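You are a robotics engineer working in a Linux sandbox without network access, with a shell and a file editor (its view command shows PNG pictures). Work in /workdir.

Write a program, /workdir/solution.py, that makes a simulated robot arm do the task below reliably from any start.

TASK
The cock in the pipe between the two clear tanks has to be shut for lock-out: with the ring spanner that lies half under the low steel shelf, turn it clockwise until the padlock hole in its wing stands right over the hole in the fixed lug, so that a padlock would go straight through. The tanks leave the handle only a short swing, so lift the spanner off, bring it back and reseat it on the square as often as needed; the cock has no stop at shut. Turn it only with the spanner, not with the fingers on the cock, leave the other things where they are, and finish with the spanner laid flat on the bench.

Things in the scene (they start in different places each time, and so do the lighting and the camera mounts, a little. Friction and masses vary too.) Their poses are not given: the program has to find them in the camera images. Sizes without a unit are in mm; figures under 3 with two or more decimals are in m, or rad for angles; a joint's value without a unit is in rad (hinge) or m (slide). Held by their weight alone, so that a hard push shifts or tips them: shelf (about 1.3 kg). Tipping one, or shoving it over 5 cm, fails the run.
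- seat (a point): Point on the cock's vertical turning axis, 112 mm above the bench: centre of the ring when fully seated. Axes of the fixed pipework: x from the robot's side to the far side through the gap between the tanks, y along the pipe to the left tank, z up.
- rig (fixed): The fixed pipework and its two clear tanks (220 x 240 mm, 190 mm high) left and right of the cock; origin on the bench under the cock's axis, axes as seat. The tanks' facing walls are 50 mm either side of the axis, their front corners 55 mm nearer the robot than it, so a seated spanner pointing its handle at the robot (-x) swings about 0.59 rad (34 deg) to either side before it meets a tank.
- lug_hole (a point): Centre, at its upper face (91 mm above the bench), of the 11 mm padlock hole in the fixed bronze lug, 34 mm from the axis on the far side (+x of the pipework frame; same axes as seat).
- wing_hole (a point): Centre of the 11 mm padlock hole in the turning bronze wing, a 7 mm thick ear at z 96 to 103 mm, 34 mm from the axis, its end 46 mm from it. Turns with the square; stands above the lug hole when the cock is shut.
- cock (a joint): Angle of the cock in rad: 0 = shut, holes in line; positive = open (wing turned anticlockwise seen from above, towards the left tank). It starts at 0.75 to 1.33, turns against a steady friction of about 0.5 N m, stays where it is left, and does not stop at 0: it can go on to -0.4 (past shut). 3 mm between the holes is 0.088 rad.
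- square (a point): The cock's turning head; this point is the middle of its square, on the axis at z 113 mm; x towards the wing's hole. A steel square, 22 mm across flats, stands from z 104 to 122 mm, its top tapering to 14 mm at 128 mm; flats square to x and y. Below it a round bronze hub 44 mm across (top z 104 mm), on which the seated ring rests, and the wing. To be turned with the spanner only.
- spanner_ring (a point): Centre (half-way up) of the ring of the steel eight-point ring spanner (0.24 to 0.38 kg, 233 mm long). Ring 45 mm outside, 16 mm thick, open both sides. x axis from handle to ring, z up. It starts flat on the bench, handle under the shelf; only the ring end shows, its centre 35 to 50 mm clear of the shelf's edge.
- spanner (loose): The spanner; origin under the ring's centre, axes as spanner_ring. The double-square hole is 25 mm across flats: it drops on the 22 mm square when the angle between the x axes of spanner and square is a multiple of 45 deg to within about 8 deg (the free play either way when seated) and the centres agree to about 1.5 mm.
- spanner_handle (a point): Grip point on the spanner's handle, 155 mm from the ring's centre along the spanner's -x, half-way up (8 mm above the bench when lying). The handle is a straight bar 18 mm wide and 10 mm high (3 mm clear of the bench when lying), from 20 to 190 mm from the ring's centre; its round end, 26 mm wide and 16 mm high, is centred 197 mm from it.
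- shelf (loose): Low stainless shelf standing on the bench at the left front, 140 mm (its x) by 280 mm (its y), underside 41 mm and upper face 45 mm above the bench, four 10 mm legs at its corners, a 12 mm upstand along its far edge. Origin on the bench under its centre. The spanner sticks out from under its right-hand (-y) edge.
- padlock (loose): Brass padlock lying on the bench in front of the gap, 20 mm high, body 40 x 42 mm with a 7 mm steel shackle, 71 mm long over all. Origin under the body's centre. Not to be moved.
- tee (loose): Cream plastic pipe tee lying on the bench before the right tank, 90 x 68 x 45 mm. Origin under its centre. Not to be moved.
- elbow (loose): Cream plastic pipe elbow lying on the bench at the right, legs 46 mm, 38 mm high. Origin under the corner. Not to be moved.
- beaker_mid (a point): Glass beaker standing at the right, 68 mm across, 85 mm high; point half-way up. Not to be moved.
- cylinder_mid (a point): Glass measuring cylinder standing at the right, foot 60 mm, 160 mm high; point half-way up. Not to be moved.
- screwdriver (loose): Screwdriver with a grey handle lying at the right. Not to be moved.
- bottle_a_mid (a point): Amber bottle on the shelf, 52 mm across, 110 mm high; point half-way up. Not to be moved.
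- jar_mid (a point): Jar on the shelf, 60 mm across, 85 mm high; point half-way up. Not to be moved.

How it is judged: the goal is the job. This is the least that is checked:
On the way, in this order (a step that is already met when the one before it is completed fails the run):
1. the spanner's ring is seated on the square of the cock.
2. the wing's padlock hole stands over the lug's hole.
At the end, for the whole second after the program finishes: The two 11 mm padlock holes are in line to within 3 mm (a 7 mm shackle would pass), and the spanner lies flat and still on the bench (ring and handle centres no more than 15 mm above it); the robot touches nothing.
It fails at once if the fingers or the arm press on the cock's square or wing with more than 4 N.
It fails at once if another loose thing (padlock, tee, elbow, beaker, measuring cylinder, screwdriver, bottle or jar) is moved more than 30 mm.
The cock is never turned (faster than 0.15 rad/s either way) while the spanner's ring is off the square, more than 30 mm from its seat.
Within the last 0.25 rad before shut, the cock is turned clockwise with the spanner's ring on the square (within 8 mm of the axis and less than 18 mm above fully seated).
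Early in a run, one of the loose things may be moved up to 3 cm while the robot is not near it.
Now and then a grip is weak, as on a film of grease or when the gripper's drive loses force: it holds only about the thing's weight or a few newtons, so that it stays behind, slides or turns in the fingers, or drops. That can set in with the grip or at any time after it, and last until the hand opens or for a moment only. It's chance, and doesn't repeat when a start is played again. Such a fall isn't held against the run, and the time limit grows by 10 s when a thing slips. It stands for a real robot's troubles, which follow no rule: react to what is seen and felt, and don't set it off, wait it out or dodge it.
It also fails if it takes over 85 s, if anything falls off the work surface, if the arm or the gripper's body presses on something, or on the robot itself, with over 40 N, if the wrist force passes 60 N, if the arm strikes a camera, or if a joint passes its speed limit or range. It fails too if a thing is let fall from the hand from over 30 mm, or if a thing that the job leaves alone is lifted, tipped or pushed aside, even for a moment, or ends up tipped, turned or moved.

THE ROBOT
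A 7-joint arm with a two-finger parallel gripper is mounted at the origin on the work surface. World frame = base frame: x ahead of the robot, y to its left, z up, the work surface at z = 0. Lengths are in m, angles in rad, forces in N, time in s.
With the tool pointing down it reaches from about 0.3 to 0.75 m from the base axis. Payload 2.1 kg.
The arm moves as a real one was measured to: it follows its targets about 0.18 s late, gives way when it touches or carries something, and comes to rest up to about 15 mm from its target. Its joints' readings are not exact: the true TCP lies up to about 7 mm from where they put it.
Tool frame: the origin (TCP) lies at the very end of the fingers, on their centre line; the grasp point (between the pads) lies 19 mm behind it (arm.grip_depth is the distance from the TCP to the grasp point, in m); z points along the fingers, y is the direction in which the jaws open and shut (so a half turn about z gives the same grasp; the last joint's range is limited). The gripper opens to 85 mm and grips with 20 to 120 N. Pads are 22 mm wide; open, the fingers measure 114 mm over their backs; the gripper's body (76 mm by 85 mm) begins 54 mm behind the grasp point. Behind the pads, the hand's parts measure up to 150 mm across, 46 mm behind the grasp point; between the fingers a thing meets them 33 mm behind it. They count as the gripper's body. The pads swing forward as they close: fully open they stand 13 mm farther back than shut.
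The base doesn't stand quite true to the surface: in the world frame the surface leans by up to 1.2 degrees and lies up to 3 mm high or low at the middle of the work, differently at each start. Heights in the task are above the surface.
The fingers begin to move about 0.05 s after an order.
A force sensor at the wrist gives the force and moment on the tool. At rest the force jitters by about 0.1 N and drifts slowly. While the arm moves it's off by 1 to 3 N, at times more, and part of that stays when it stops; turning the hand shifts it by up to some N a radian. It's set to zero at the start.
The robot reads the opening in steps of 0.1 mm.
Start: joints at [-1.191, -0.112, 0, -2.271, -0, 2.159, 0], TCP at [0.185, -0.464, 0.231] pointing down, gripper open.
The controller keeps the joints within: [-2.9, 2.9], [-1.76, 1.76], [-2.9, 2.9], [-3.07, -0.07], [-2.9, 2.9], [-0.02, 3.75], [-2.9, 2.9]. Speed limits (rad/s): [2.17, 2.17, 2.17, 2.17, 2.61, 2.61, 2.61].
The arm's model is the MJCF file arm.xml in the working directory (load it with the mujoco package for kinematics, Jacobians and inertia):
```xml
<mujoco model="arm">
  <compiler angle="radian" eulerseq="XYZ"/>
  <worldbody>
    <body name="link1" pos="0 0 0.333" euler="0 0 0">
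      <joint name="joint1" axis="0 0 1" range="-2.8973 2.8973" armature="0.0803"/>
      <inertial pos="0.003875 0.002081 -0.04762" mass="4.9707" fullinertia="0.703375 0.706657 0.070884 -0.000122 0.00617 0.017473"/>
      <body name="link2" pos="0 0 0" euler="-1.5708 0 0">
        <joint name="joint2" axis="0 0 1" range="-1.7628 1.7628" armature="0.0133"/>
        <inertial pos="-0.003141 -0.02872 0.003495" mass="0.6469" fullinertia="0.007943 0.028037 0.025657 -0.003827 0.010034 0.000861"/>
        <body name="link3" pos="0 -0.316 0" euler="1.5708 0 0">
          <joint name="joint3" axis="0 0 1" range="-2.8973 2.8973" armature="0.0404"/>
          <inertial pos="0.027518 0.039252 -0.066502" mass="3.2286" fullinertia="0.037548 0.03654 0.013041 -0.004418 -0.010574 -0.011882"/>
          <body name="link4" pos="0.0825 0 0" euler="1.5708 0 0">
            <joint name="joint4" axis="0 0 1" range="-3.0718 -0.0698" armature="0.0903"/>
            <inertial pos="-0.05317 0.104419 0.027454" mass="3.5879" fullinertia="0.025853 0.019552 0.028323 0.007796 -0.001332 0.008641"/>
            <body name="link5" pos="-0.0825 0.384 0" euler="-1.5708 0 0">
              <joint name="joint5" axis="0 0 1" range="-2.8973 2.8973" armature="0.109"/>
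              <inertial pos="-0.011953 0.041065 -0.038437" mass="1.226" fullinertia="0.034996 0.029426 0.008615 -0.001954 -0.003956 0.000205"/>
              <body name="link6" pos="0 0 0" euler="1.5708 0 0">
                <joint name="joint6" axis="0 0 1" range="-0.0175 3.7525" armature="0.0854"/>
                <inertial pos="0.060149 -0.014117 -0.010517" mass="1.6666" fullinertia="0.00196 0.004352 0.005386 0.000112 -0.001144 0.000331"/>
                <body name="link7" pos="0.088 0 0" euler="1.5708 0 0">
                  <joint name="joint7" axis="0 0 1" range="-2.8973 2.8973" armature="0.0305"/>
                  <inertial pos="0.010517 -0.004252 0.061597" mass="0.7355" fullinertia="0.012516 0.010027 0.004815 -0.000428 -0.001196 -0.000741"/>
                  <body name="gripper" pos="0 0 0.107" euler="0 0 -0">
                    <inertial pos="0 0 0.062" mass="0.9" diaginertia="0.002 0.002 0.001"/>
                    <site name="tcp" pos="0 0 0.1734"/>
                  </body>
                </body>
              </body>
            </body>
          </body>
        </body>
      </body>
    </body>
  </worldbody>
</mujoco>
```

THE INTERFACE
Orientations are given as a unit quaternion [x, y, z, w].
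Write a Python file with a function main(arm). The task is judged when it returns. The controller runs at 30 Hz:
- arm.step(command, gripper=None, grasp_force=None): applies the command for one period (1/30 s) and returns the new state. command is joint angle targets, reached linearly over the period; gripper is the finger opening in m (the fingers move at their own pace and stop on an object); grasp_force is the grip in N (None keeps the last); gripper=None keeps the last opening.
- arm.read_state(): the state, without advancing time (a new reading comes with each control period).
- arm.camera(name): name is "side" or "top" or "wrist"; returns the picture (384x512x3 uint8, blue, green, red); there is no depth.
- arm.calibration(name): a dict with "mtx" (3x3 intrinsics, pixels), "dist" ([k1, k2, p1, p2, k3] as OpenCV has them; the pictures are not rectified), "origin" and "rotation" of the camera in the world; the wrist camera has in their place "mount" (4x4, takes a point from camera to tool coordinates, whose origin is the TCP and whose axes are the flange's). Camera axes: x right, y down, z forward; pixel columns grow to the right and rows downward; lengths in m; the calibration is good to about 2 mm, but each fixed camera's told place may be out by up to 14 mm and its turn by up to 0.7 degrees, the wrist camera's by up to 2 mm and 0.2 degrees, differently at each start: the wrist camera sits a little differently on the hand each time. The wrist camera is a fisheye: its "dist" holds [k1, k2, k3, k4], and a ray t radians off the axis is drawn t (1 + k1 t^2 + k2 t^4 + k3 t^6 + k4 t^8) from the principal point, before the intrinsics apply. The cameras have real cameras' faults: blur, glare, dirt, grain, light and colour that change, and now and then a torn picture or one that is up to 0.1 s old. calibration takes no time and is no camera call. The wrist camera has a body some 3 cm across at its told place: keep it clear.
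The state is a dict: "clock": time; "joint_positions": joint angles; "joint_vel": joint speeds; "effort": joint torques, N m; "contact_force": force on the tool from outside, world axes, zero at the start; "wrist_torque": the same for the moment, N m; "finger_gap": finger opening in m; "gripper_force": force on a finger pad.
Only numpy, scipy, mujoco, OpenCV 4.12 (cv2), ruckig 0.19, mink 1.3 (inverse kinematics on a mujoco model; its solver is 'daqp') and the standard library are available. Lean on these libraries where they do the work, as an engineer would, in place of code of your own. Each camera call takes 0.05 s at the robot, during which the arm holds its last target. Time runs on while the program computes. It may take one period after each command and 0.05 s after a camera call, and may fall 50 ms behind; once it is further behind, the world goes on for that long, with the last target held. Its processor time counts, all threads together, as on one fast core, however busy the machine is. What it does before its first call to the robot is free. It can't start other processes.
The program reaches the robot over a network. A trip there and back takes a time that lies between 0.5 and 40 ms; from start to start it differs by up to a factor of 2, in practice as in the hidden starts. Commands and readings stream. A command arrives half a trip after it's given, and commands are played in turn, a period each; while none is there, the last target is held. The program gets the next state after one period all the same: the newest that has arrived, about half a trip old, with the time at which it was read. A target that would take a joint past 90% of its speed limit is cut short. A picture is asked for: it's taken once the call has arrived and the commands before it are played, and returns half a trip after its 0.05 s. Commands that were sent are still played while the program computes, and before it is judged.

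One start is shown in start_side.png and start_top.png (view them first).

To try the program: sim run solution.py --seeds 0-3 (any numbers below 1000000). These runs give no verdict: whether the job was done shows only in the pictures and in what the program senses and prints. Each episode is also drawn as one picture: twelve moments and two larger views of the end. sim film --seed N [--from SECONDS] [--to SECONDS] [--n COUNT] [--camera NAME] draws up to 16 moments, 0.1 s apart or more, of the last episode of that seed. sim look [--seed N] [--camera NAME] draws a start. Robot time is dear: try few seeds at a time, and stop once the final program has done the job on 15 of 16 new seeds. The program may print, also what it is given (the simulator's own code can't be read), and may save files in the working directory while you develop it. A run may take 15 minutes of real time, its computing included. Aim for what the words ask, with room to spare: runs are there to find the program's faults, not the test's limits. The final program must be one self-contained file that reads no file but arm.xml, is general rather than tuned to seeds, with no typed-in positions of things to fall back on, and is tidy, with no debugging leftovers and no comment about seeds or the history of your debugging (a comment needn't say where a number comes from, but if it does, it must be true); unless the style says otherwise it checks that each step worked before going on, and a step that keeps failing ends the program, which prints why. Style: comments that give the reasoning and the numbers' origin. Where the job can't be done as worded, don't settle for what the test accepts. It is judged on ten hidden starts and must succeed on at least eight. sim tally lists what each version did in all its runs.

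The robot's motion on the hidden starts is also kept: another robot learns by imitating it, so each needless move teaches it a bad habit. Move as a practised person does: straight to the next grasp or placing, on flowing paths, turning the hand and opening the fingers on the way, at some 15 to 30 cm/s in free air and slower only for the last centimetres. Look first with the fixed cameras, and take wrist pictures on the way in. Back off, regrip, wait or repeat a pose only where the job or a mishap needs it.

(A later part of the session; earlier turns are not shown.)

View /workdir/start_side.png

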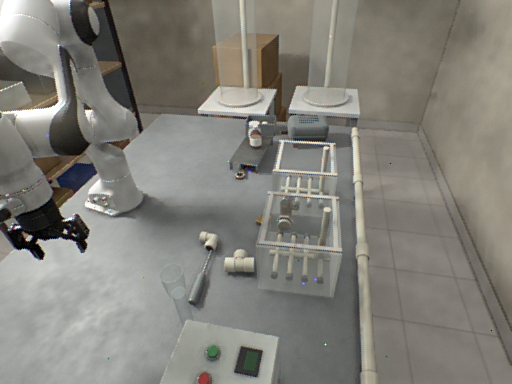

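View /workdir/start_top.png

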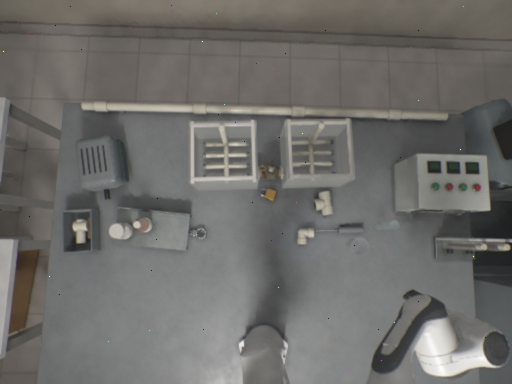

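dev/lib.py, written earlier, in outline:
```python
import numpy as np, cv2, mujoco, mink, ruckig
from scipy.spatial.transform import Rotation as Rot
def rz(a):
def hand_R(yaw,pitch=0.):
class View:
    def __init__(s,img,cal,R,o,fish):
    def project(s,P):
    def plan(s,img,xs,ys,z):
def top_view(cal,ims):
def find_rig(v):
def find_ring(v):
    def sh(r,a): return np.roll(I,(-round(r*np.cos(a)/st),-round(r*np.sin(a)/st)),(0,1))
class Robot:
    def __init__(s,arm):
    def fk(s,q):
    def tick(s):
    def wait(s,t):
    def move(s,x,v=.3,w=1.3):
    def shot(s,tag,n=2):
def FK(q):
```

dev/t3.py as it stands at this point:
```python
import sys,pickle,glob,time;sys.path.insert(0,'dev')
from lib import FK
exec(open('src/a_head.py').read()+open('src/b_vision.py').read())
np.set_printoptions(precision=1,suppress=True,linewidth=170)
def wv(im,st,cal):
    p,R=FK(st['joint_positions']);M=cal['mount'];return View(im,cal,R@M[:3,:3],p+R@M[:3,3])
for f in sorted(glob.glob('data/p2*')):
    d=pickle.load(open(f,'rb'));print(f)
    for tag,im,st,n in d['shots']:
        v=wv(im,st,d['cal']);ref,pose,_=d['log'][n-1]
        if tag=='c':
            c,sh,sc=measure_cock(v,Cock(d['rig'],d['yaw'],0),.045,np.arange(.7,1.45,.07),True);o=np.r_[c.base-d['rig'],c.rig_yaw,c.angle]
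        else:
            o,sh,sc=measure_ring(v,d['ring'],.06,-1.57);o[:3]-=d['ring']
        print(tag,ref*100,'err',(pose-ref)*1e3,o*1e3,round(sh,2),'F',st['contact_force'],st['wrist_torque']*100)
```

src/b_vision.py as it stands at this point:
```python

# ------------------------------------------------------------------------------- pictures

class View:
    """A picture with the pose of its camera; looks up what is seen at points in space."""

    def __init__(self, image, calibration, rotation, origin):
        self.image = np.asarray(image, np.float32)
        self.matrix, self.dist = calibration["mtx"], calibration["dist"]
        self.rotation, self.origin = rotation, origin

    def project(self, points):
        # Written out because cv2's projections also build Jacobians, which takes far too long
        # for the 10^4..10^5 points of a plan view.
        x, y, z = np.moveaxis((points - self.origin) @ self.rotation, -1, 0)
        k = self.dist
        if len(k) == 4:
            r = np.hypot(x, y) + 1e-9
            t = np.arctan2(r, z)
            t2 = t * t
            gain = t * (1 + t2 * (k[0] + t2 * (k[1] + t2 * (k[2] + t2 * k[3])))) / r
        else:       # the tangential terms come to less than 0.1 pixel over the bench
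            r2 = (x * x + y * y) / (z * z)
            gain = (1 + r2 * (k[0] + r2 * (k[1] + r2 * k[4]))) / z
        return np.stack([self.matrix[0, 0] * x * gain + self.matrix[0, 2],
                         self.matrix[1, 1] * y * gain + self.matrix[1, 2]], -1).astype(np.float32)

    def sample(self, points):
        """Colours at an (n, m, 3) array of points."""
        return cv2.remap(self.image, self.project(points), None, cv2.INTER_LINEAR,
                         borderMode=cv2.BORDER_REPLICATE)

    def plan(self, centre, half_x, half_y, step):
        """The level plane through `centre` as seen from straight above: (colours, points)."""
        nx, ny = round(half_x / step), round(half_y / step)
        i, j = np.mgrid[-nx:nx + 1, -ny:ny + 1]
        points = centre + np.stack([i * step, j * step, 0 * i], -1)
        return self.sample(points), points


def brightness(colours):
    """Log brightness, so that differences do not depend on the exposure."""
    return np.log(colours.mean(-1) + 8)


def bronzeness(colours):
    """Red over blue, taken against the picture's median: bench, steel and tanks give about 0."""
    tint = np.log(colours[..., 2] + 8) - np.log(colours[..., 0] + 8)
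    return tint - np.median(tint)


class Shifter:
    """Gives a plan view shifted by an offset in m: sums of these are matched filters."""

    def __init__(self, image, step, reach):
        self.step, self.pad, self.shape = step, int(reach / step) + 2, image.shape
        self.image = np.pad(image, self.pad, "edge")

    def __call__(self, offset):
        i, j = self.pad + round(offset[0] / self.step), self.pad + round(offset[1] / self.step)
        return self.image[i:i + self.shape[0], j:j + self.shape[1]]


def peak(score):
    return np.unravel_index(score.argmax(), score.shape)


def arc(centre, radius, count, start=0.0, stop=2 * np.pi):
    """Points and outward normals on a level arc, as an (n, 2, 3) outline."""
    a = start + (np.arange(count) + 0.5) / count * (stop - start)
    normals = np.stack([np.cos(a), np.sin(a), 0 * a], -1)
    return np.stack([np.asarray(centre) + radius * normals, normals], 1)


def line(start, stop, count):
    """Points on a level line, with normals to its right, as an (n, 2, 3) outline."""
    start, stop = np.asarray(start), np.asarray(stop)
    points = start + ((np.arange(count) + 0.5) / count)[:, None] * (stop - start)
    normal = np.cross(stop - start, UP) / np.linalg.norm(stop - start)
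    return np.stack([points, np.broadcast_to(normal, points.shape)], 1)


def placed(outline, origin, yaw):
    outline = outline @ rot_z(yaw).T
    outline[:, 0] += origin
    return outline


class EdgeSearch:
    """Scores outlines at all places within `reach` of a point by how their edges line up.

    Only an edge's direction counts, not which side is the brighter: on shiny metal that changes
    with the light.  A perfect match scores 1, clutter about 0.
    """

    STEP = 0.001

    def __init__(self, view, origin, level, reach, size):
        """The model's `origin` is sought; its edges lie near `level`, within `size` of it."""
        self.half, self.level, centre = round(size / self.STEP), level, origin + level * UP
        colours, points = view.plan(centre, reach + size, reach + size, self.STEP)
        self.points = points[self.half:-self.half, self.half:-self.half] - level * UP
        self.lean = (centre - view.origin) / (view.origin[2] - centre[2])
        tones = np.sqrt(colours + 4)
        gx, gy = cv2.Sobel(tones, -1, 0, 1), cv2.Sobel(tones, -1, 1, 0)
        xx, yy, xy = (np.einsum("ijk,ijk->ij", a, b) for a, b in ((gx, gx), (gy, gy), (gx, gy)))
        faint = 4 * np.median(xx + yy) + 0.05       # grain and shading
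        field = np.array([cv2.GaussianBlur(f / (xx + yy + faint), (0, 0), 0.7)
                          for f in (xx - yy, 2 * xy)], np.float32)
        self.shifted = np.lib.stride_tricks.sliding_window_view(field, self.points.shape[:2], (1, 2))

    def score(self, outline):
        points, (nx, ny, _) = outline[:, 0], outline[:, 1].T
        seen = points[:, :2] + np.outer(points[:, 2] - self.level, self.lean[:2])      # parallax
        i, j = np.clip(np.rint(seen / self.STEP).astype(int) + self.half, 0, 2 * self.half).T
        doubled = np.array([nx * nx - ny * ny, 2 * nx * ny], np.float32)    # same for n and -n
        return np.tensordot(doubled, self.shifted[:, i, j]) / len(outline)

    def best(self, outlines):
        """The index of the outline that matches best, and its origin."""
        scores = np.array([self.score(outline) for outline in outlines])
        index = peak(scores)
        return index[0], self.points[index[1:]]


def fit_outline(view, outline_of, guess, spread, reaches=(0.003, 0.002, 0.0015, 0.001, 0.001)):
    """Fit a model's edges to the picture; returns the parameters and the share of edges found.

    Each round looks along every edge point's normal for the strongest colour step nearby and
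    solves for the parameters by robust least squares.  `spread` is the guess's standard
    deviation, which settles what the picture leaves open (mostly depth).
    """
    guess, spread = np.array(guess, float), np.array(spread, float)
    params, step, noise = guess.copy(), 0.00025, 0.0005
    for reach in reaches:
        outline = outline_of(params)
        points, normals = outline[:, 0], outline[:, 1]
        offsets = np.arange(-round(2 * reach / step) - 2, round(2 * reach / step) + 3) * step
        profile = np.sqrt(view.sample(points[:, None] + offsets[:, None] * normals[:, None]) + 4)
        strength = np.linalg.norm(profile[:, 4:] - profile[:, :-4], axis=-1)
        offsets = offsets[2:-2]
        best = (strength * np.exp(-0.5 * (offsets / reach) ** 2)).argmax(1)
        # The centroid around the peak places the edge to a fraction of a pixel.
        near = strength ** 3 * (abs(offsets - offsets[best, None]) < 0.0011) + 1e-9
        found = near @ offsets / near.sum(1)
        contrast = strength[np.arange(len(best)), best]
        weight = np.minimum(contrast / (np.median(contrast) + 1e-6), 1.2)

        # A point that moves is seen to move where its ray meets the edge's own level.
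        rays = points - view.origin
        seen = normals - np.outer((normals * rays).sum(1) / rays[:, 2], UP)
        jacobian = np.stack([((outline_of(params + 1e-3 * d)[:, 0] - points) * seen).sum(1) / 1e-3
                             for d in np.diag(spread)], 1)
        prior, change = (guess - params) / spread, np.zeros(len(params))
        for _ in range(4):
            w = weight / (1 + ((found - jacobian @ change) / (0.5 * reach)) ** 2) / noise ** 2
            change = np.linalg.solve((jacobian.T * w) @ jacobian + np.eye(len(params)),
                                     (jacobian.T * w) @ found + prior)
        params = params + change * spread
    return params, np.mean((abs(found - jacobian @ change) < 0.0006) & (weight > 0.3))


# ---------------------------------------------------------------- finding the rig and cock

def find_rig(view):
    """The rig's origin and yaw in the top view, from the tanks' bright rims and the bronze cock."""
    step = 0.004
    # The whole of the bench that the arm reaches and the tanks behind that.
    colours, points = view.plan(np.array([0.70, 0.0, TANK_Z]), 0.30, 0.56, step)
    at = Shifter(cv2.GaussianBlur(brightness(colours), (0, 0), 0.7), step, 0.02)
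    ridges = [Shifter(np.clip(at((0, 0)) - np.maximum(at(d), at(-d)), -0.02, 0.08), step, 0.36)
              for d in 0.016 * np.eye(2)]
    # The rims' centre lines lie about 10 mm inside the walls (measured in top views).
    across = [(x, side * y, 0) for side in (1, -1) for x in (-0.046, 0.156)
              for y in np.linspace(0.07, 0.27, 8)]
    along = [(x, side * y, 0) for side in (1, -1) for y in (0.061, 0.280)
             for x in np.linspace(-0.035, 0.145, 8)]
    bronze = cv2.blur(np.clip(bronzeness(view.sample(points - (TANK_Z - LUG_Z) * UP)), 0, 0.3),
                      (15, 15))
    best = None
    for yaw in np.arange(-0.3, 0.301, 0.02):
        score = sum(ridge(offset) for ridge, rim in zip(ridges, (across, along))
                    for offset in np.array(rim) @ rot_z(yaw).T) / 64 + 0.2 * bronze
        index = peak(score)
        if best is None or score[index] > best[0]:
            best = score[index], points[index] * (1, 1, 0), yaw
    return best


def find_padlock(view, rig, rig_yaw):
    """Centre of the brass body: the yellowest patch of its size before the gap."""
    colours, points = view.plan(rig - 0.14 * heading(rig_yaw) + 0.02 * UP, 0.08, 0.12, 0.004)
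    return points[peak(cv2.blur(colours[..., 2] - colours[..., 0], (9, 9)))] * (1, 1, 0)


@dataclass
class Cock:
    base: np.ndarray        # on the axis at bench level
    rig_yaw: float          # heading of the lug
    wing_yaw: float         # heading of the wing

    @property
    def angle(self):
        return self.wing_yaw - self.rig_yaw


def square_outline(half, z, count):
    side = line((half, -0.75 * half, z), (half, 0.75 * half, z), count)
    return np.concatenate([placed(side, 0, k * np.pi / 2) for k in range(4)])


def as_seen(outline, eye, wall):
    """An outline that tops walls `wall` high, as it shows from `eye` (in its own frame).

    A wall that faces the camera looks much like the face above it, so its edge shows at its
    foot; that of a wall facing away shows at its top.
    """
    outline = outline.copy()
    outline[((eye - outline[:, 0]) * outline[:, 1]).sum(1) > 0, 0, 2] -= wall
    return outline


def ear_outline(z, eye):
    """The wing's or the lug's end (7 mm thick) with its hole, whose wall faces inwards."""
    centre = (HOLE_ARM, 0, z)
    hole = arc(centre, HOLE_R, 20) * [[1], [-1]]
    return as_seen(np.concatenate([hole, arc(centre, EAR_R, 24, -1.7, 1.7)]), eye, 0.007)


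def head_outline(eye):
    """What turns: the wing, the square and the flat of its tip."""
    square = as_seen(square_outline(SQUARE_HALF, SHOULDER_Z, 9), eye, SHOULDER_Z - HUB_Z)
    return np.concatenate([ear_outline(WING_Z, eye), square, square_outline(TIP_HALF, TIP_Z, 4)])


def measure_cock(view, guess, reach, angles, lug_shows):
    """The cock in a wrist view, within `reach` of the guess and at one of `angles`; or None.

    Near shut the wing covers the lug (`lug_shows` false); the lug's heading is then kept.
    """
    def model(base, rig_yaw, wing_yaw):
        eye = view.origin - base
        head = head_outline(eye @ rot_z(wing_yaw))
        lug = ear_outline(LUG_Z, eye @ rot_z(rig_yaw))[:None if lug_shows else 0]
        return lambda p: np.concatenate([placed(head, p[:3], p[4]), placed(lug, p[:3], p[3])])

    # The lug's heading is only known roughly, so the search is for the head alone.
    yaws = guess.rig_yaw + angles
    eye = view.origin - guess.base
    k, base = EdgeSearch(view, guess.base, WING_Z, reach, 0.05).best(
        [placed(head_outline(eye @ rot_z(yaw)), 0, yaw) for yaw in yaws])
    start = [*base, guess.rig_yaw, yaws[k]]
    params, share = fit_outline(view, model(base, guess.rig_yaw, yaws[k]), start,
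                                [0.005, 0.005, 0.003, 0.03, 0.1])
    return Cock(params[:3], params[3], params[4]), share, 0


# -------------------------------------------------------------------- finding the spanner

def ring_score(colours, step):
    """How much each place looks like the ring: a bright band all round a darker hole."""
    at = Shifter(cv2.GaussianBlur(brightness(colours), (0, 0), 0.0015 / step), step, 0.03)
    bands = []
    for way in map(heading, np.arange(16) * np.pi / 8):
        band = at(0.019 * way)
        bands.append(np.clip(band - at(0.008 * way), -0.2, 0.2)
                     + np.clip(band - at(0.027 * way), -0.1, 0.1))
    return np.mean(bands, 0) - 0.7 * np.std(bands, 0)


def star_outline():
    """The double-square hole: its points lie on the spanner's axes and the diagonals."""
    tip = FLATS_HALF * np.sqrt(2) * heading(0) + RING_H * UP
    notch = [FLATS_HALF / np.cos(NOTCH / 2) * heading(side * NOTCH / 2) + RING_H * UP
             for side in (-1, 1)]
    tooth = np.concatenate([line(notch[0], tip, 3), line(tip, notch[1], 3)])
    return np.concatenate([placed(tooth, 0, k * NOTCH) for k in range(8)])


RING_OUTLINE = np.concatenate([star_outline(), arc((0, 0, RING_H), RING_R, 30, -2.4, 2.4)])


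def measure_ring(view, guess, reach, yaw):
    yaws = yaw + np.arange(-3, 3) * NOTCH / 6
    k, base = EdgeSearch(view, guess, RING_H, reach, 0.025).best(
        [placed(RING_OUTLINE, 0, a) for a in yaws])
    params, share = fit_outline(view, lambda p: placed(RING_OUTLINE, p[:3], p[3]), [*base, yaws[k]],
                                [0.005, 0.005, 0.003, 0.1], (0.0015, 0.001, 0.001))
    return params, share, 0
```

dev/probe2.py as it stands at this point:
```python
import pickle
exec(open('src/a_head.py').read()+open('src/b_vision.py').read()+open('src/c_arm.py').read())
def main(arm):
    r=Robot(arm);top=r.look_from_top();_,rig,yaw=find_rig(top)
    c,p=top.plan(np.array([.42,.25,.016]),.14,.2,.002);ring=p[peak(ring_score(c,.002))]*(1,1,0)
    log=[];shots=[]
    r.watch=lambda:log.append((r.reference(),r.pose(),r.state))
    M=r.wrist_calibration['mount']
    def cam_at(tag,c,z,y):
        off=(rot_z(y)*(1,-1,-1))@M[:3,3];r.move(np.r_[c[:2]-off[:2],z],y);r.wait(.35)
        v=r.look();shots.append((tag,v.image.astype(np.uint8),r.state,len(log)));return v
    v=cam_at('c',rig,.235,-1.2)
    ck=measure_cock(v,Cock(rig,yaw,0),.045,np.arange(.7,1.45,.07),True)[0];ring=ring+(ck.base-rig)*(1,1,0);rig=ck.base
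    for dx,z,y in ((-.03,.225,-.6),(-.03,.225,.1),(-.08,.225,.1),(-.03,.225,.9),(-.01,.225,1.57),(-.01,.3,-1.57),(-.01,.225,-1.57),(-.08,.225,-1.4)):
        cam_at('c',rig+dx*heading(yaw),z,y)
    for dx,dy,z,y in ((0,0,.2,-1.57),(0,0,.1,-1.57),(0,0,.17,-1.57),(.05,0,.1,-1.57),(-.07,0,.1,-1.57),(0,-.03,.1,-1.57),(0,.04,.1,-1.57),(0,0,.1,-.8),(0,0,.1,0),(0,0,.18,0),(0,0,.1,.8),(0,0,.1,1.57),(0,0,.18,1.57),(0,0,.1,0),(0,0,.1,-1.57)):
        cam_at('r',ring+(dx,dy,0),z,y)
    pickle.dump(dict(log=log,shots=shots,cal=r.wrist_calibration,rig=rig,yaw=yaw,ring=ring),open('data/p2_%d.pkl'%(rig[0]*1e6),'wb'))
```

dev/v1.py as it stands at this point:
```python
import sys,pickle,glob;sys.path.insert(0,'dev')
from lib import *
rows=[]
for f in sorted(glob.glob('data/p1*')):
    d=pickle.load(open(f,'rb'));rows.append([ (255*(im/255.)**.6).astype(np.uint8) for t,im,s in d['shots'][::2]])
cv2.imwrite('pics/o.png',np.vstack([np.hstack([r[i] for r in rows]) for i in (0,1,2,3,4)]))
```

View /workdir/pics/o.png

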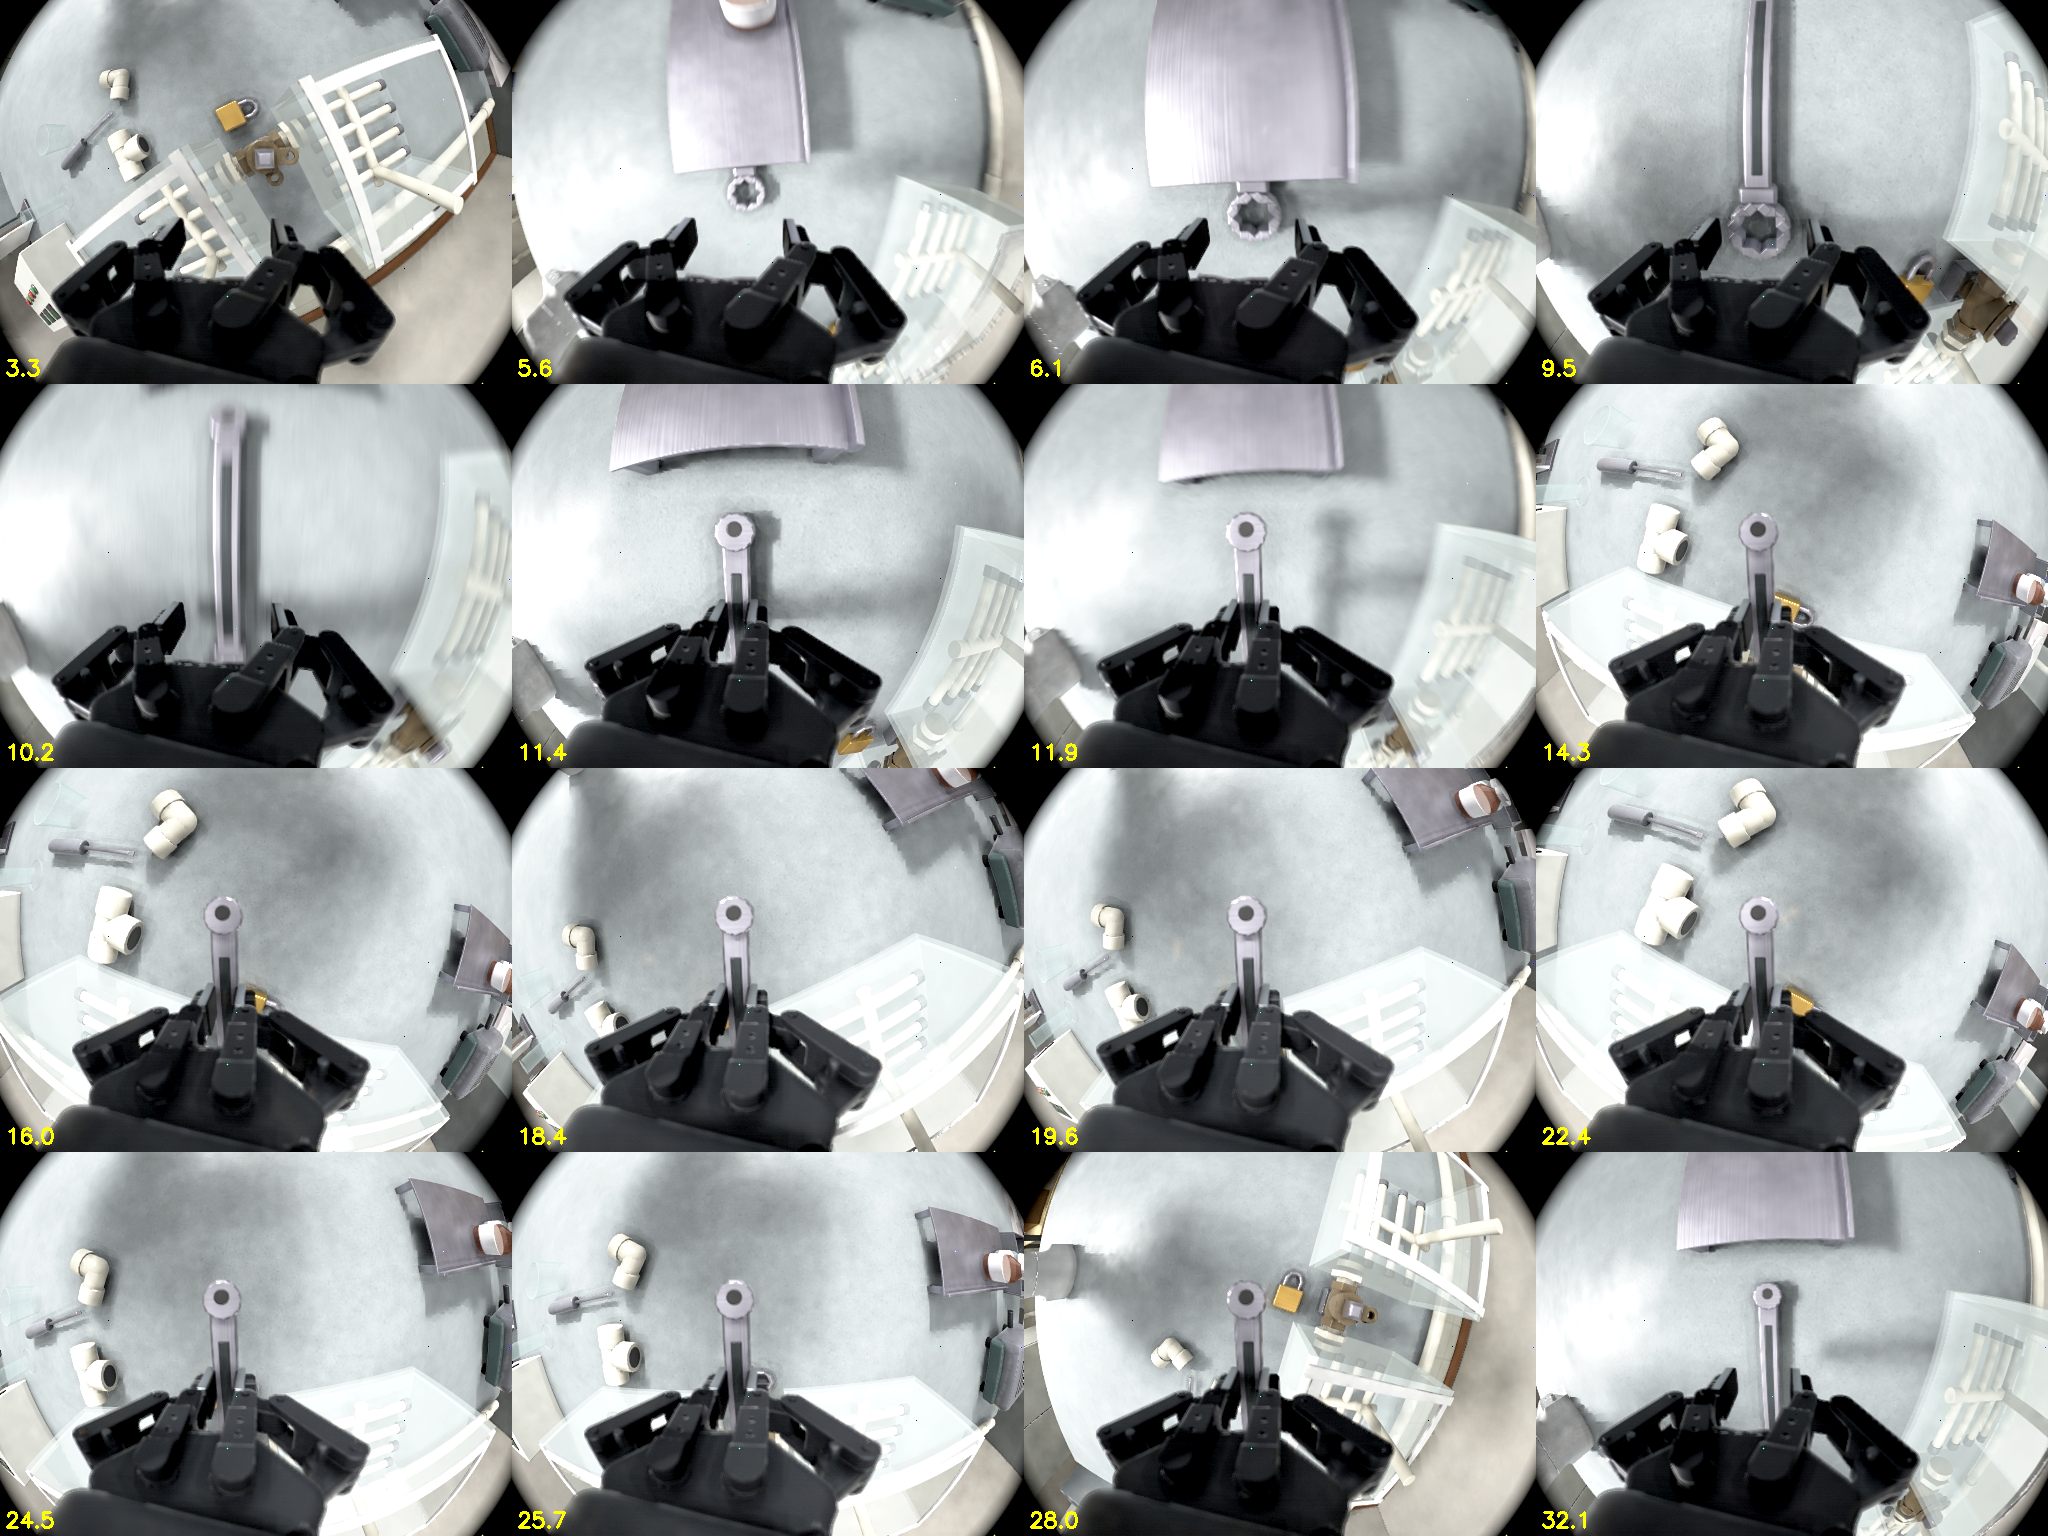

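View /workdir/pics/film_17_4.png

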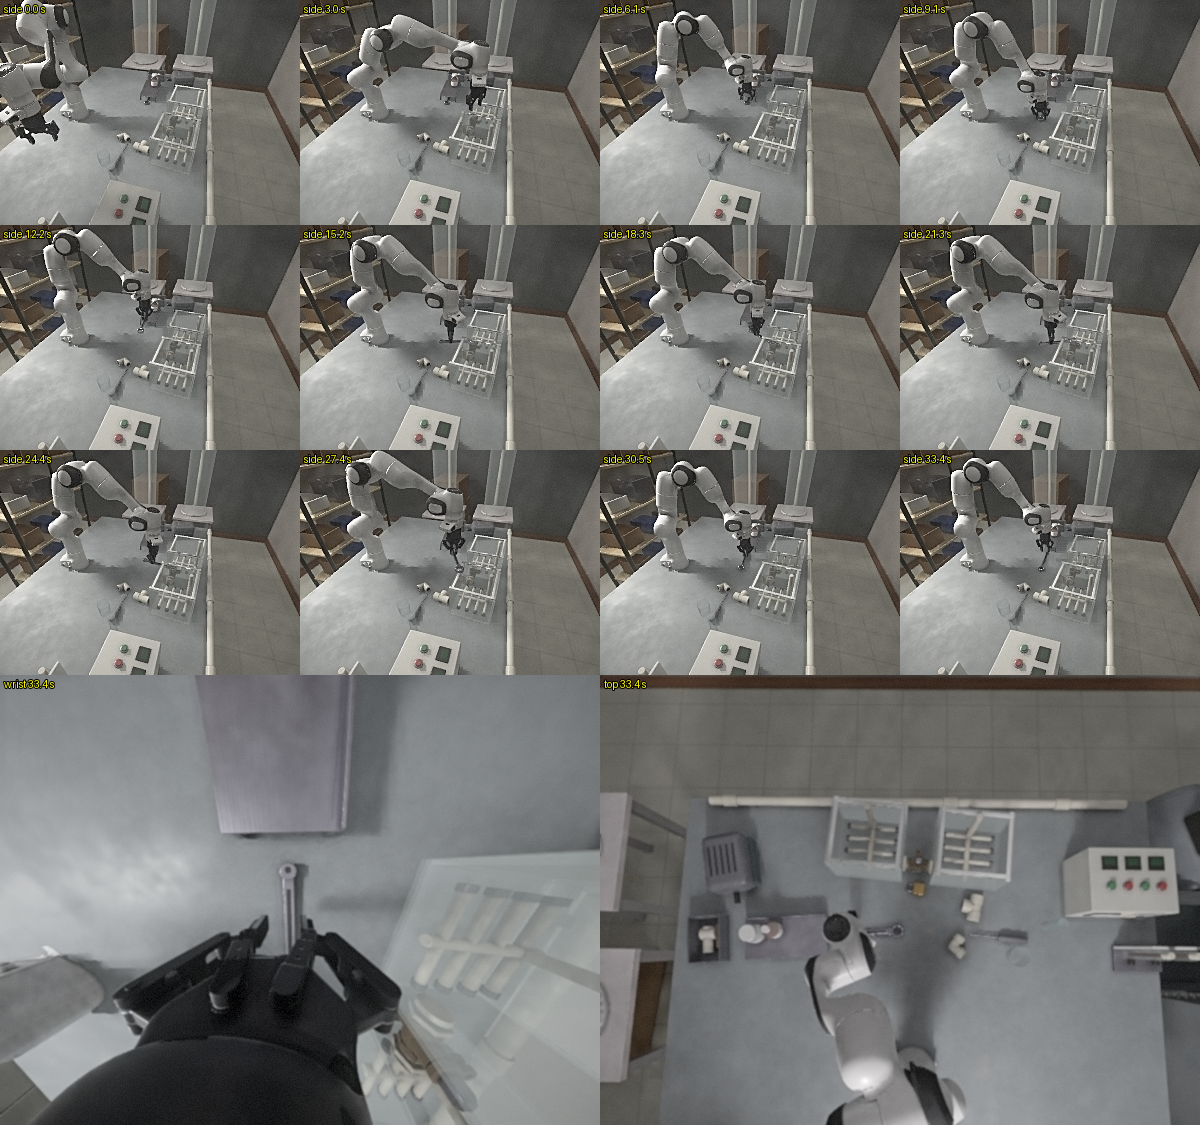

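```bash
cd /workdir; python - <<'E'
s=open('src/b_vision.py').read()
s=s.replace('''    STEP = 0.001

    def __init__(self, view, origin, level, reach, size):''','''    def __init__(self, view, origin, level, reach, size, step=0.001):''').replace('''        self.half, self.level, centre = round(size / self.STEP), level, origin + level * UP
''','''        self.step, self.half, self.level = step, round(size / step), level
        centre = origin + level * UP
''').replace("reach + size, self.STEP)","reach + size, step)").replace("self.STEP","self.step")
s=s.replace('''"""The index of the outline that matches best, and its origin."""''','''"""The index of the outline that matches best, its origin and its score."""''').replace("return index[0], self.points[index[1:]]","return index[0], self.points[index[1:]], scores[index]")
s=s.replace('''    return best


def find_padlock''','''    # The rig scores about 0.1; the same search without it in view stays under half that.
    if best[0] < 0.055:
        raise Failure("the top camera does not show the tanks and the cock")
    return best[1:]


def find_padlock''')
a=s.index('def measure_cock');b=s.index('# -------------------------------------------------------------------- finding the spanner')
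s=s[:a]+'''def measure_cock(view, guess, reach, angles, with_lug):
    """The cock in a wrist view, within `reach` of the guess and near one of `angles`; or None.

    The lug is left out once its heading is known, as the wing comes to cover it.
    """
    yaws = guess.rig_yaw + angles
    k, base, _ = EdgeSearch(view, guess.base, WING_Z, reach, 0.05).best(
        [placed(head_outline((view.origin - guess.base) @ rot_z(yaw)), 0, yaw) for yaw in yaws])
    eye = view.origin - base
    head = head_outline(eye @ rot_z(yaws[k]))
    lug = ear_outline(LUG_Z, eye @ rot_z(guess.rig_yaw))[:None if with_lug else 0]
    params, share = fit_outline(
        view, lambda p: np.concatenate([placed(head, p[:3], p[4]), placed(lug, p[:3], p[3])]),
        [*base, guess.rig_yaw, yaws[k]], [0.005, 0.005, 0.003 if with_lug else 0.001, 0.03, 0.1])
    return Cock(params[:3], params[3], params[4]) if share > GOOD_FIT else None


'''+s[b:]
s=s.replace('''def fit_outline(''','''# Share of edge points that a true fit finds: 0.6 to 0.95 in clear views, false fits under 0.5.
GOOD_FIT = 0.52


def fit_outline(''')
a=s.index('def ring_score');b=s.index('def star_outline')
s=s[:a]+'''def find_ring_candidates(view, rig, rig_yaw):
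    """The likeliest places of the ring in the top view: a bright band round a darker hole."""
    step = 0.002
    # The shelf stands at the left front: search from the arm's inner reach to the tanks.
    colours, points = view.plan(np.array([0.45, 0.25, RING_H]), 0.17, 0.20, step)
    at = Shifter(cv2.GaussianBlur(brightness(colours), (0, 0), 0.75), step, 0.03)
    bands = [np.clip(at(0.019 * way) - at(0.008 * way), -0.2, 0.2)
             + np.clip(at(0.019 * way) - at(0.027 * way), -0.1, 0.1)
             for way in map(heading, np.arange(16) * np.pi / 8)]
    score = np.mean(bands, 0) - 0.7 * np.std(bands, 0)      # it must show all the way round
    score[(points - rig) @ heading(rig_yaw) > -0.12] = -1
    candidates = []
    for _ in range(3):
        candidates.append(points[peak(score)] - RING_H * UP)
        score[np.linalg.norm(points - candidates[-1], axis=-1) < 0.06] = -1
    return candidates


'''+s[b:]
a=s.index('def measure_ring')
s=s[:a]+'''def measure_ring(view, guess, reach, yaw):
    """The lying ring within `reach` of the guess as (x, y, bench height, yaw); or None.

    The star gives the heading only to a multiple of 45 deg: the one nearest `yaw` is taken.
    """
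    yaws = yaw + np.arange(-3, 3) * NOTCH / 6
    k, base, _ = EdgeSearch(view, guess, RING_H, reach, 0.025).best(
        [placed(RING_OUTLINE, 0, a) for a in yaws])
    params, share = fit_outline(view, lambda p: placed(RING_OUTLINE, p[:3], p[3]), [*base, yaws[k]],
                                [0.005, 0.005, 0.0005, 0.1], (0.0015, 0.001, 0.001))
    params[3] = yaw + wrap(params[3] - yaw, NOTCH)
    return params if share > GOOD_FIT else None


def tail_outline(bar_length):
    """The handle's round end about its own top centre, with that much of the bar.

    The dark dot on it is 10 mm across (measured in wrist views).
    """
    drop, count = BAR_TOP - RING_H, round(bar_length / 0.004)
    return np.concatenate(
        [arc((0, 0, 0), TAIL_R, 24, 0.9, 2 * np.pi - 0.9), arc((0, 0, 0), 0.005, 16)]
        + [line((0.014, y, drop), (bar_length, y, drop), count) for y in (-BAR_HALF, BAR_HALF)])


def measure_tail(view, guess, reach, yaws, bar_length, spread):
    """The top centre of the handle's end and the spanner's yaw as (x, y, z, yaw); or None."""
    outline = tail_outline(bar_length)
    k, centre, _ = EdgeSearch(view, guess, 0, reach, bar_length + 0.005).best(
        [placed(outline, 0, yaw) for yaw in yaws])
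    params, share = fit_outline(view, lambda p: placed(outline, p[:3], p[3]), [*centre, yaws[k]],
                                spread, (0.002, 0.0015, 0.001, 0.001))
    return params if share > GOOD_FIT else None


def find_tail(view, centre):
    """Search a wide area for the handle's end, on the bench or as high as the cock holds it."""
    outline, yaws = tail_outline(0.11), np.arange(-np.pi, np.pi, 0.05)
    outlines = [placed(outline, 0, yaw) for yaw in yaws]
    k, tail, _ = max((EdgeSearch(view, centre + height * UP, 0, 0.16, 0.12, 0.002).best(outlines)
                      for height in (RING_H, 0.075)), key=lambda match: match[2])
    return np.append(tail, yaws[k])
'''
open('src/b_vision.py','w').write(s)
E
cat > dev/t7.py <<'E'
import sys,pickle,glob,time;sys.path.insert(0,'dev')
from lib import FK
exec(open('src/a_head.py').read()+open('src/b_vision.py').read()+open('src/c_arm.py').read())
np.set_printoptions(precision=1,suppress=True,linewidth=170)
of=fit_outline
def fit_outline(*a):
    r=of(*a);print('%.2f'%r[1],end=' ');return r
T=[]
for f in sorted(glob.glob('data/ra*')):
    L=pickle.load(open(f,'rb'));M=L['cal']['mount'];F=np.diag([1,-1,-1])
    for n,im,R,o,s in L['looks'][5:15]:
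        v=View(im,L['cal'],F@M[:3,:3],F@M[:3,3]);t=time.time()
        print(measure_tail(v,np.array([-.057,0,.014]),.015,[0],.04,[.005,.005,.003,.02])*1e3,time.time()-t)
    o_=v.plan(np.array([-.04,0,.014]),.04,.025,.0001)[0];T.append((o_/o_.max()*255).astype(np.uint8))
    n,im,R,o,s=L['looks'][15];t=time.time();print(find_tail(View(im,L['cal'],R,o),o*(1,1,0))*1e3,time.time()-t)
cv2.imwrite('pics/o.png',np.hstack(T))
E
OMP_NUM_THREADS=1 python dev/t7.py
```

View /workdir/pics/o.png

```text
0.77 [-60.8   0.7  10.   18. ] 0.0072269439697265625
0.78 [-60.4   0.4   9.   15.4] 0.00568699836730957
0.72 [-60.6   0.4   9.1   7.4] 0.005514860153198242
0.68 [-60.8   0.8   8.9   1.1] 0.005748271942138672
0.72 [-60.4  -0.6   2.8  31.4] 0.005452394485473633
0.72 [-60.3  -0.1   3.5  26.2] 0.005644559860229492
0.73 [-60.8   0.4   7.8   5.4] 0.005748748779296875
0.70 [-60.3  -0.9   2.7  34.9] 0.005878448486328125
0.63 [-60.7   0.6   9.7   8.3] 0.005735635757446289
0.70 [-60.6   1.   10.4  -2.3] 0.005735158920288086
[  448.5   256.     16.  -1491.6] 2.385606527328491
0.73 [-60.6   0.3   9.7  28.2] 0.006328582763671875
0.75 [-60.3  -0.1   8.9  27.6] 0.00597071647644043
0.77 [-60.4  -0.2   9.3  15.3] 0.005563974380493164
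0.67 [-60.6  -0.    6.1   3.9] 0.005730152130126953
0.75 [-60.5  -0.4   7.1   9. ] 0.005249977111816406
0.78 [-60.2  -0.2   8.3  10.3] 0.005964756011962891
0.62 [-60.6  -0.3   6.2   5.4] 0.005645275115966797
0.72 [-60.6  -0.5   7.1  12.6] 0.005906820297241211
0.82 [-60.3  -0.1   8.7  11.4] 0.005694866180419922
0.63 [-60.3   0.6  11.    5. ] 0.005490541458129883
[  425.5   232.8    16.  -1491.6] 2.39213490486145
```

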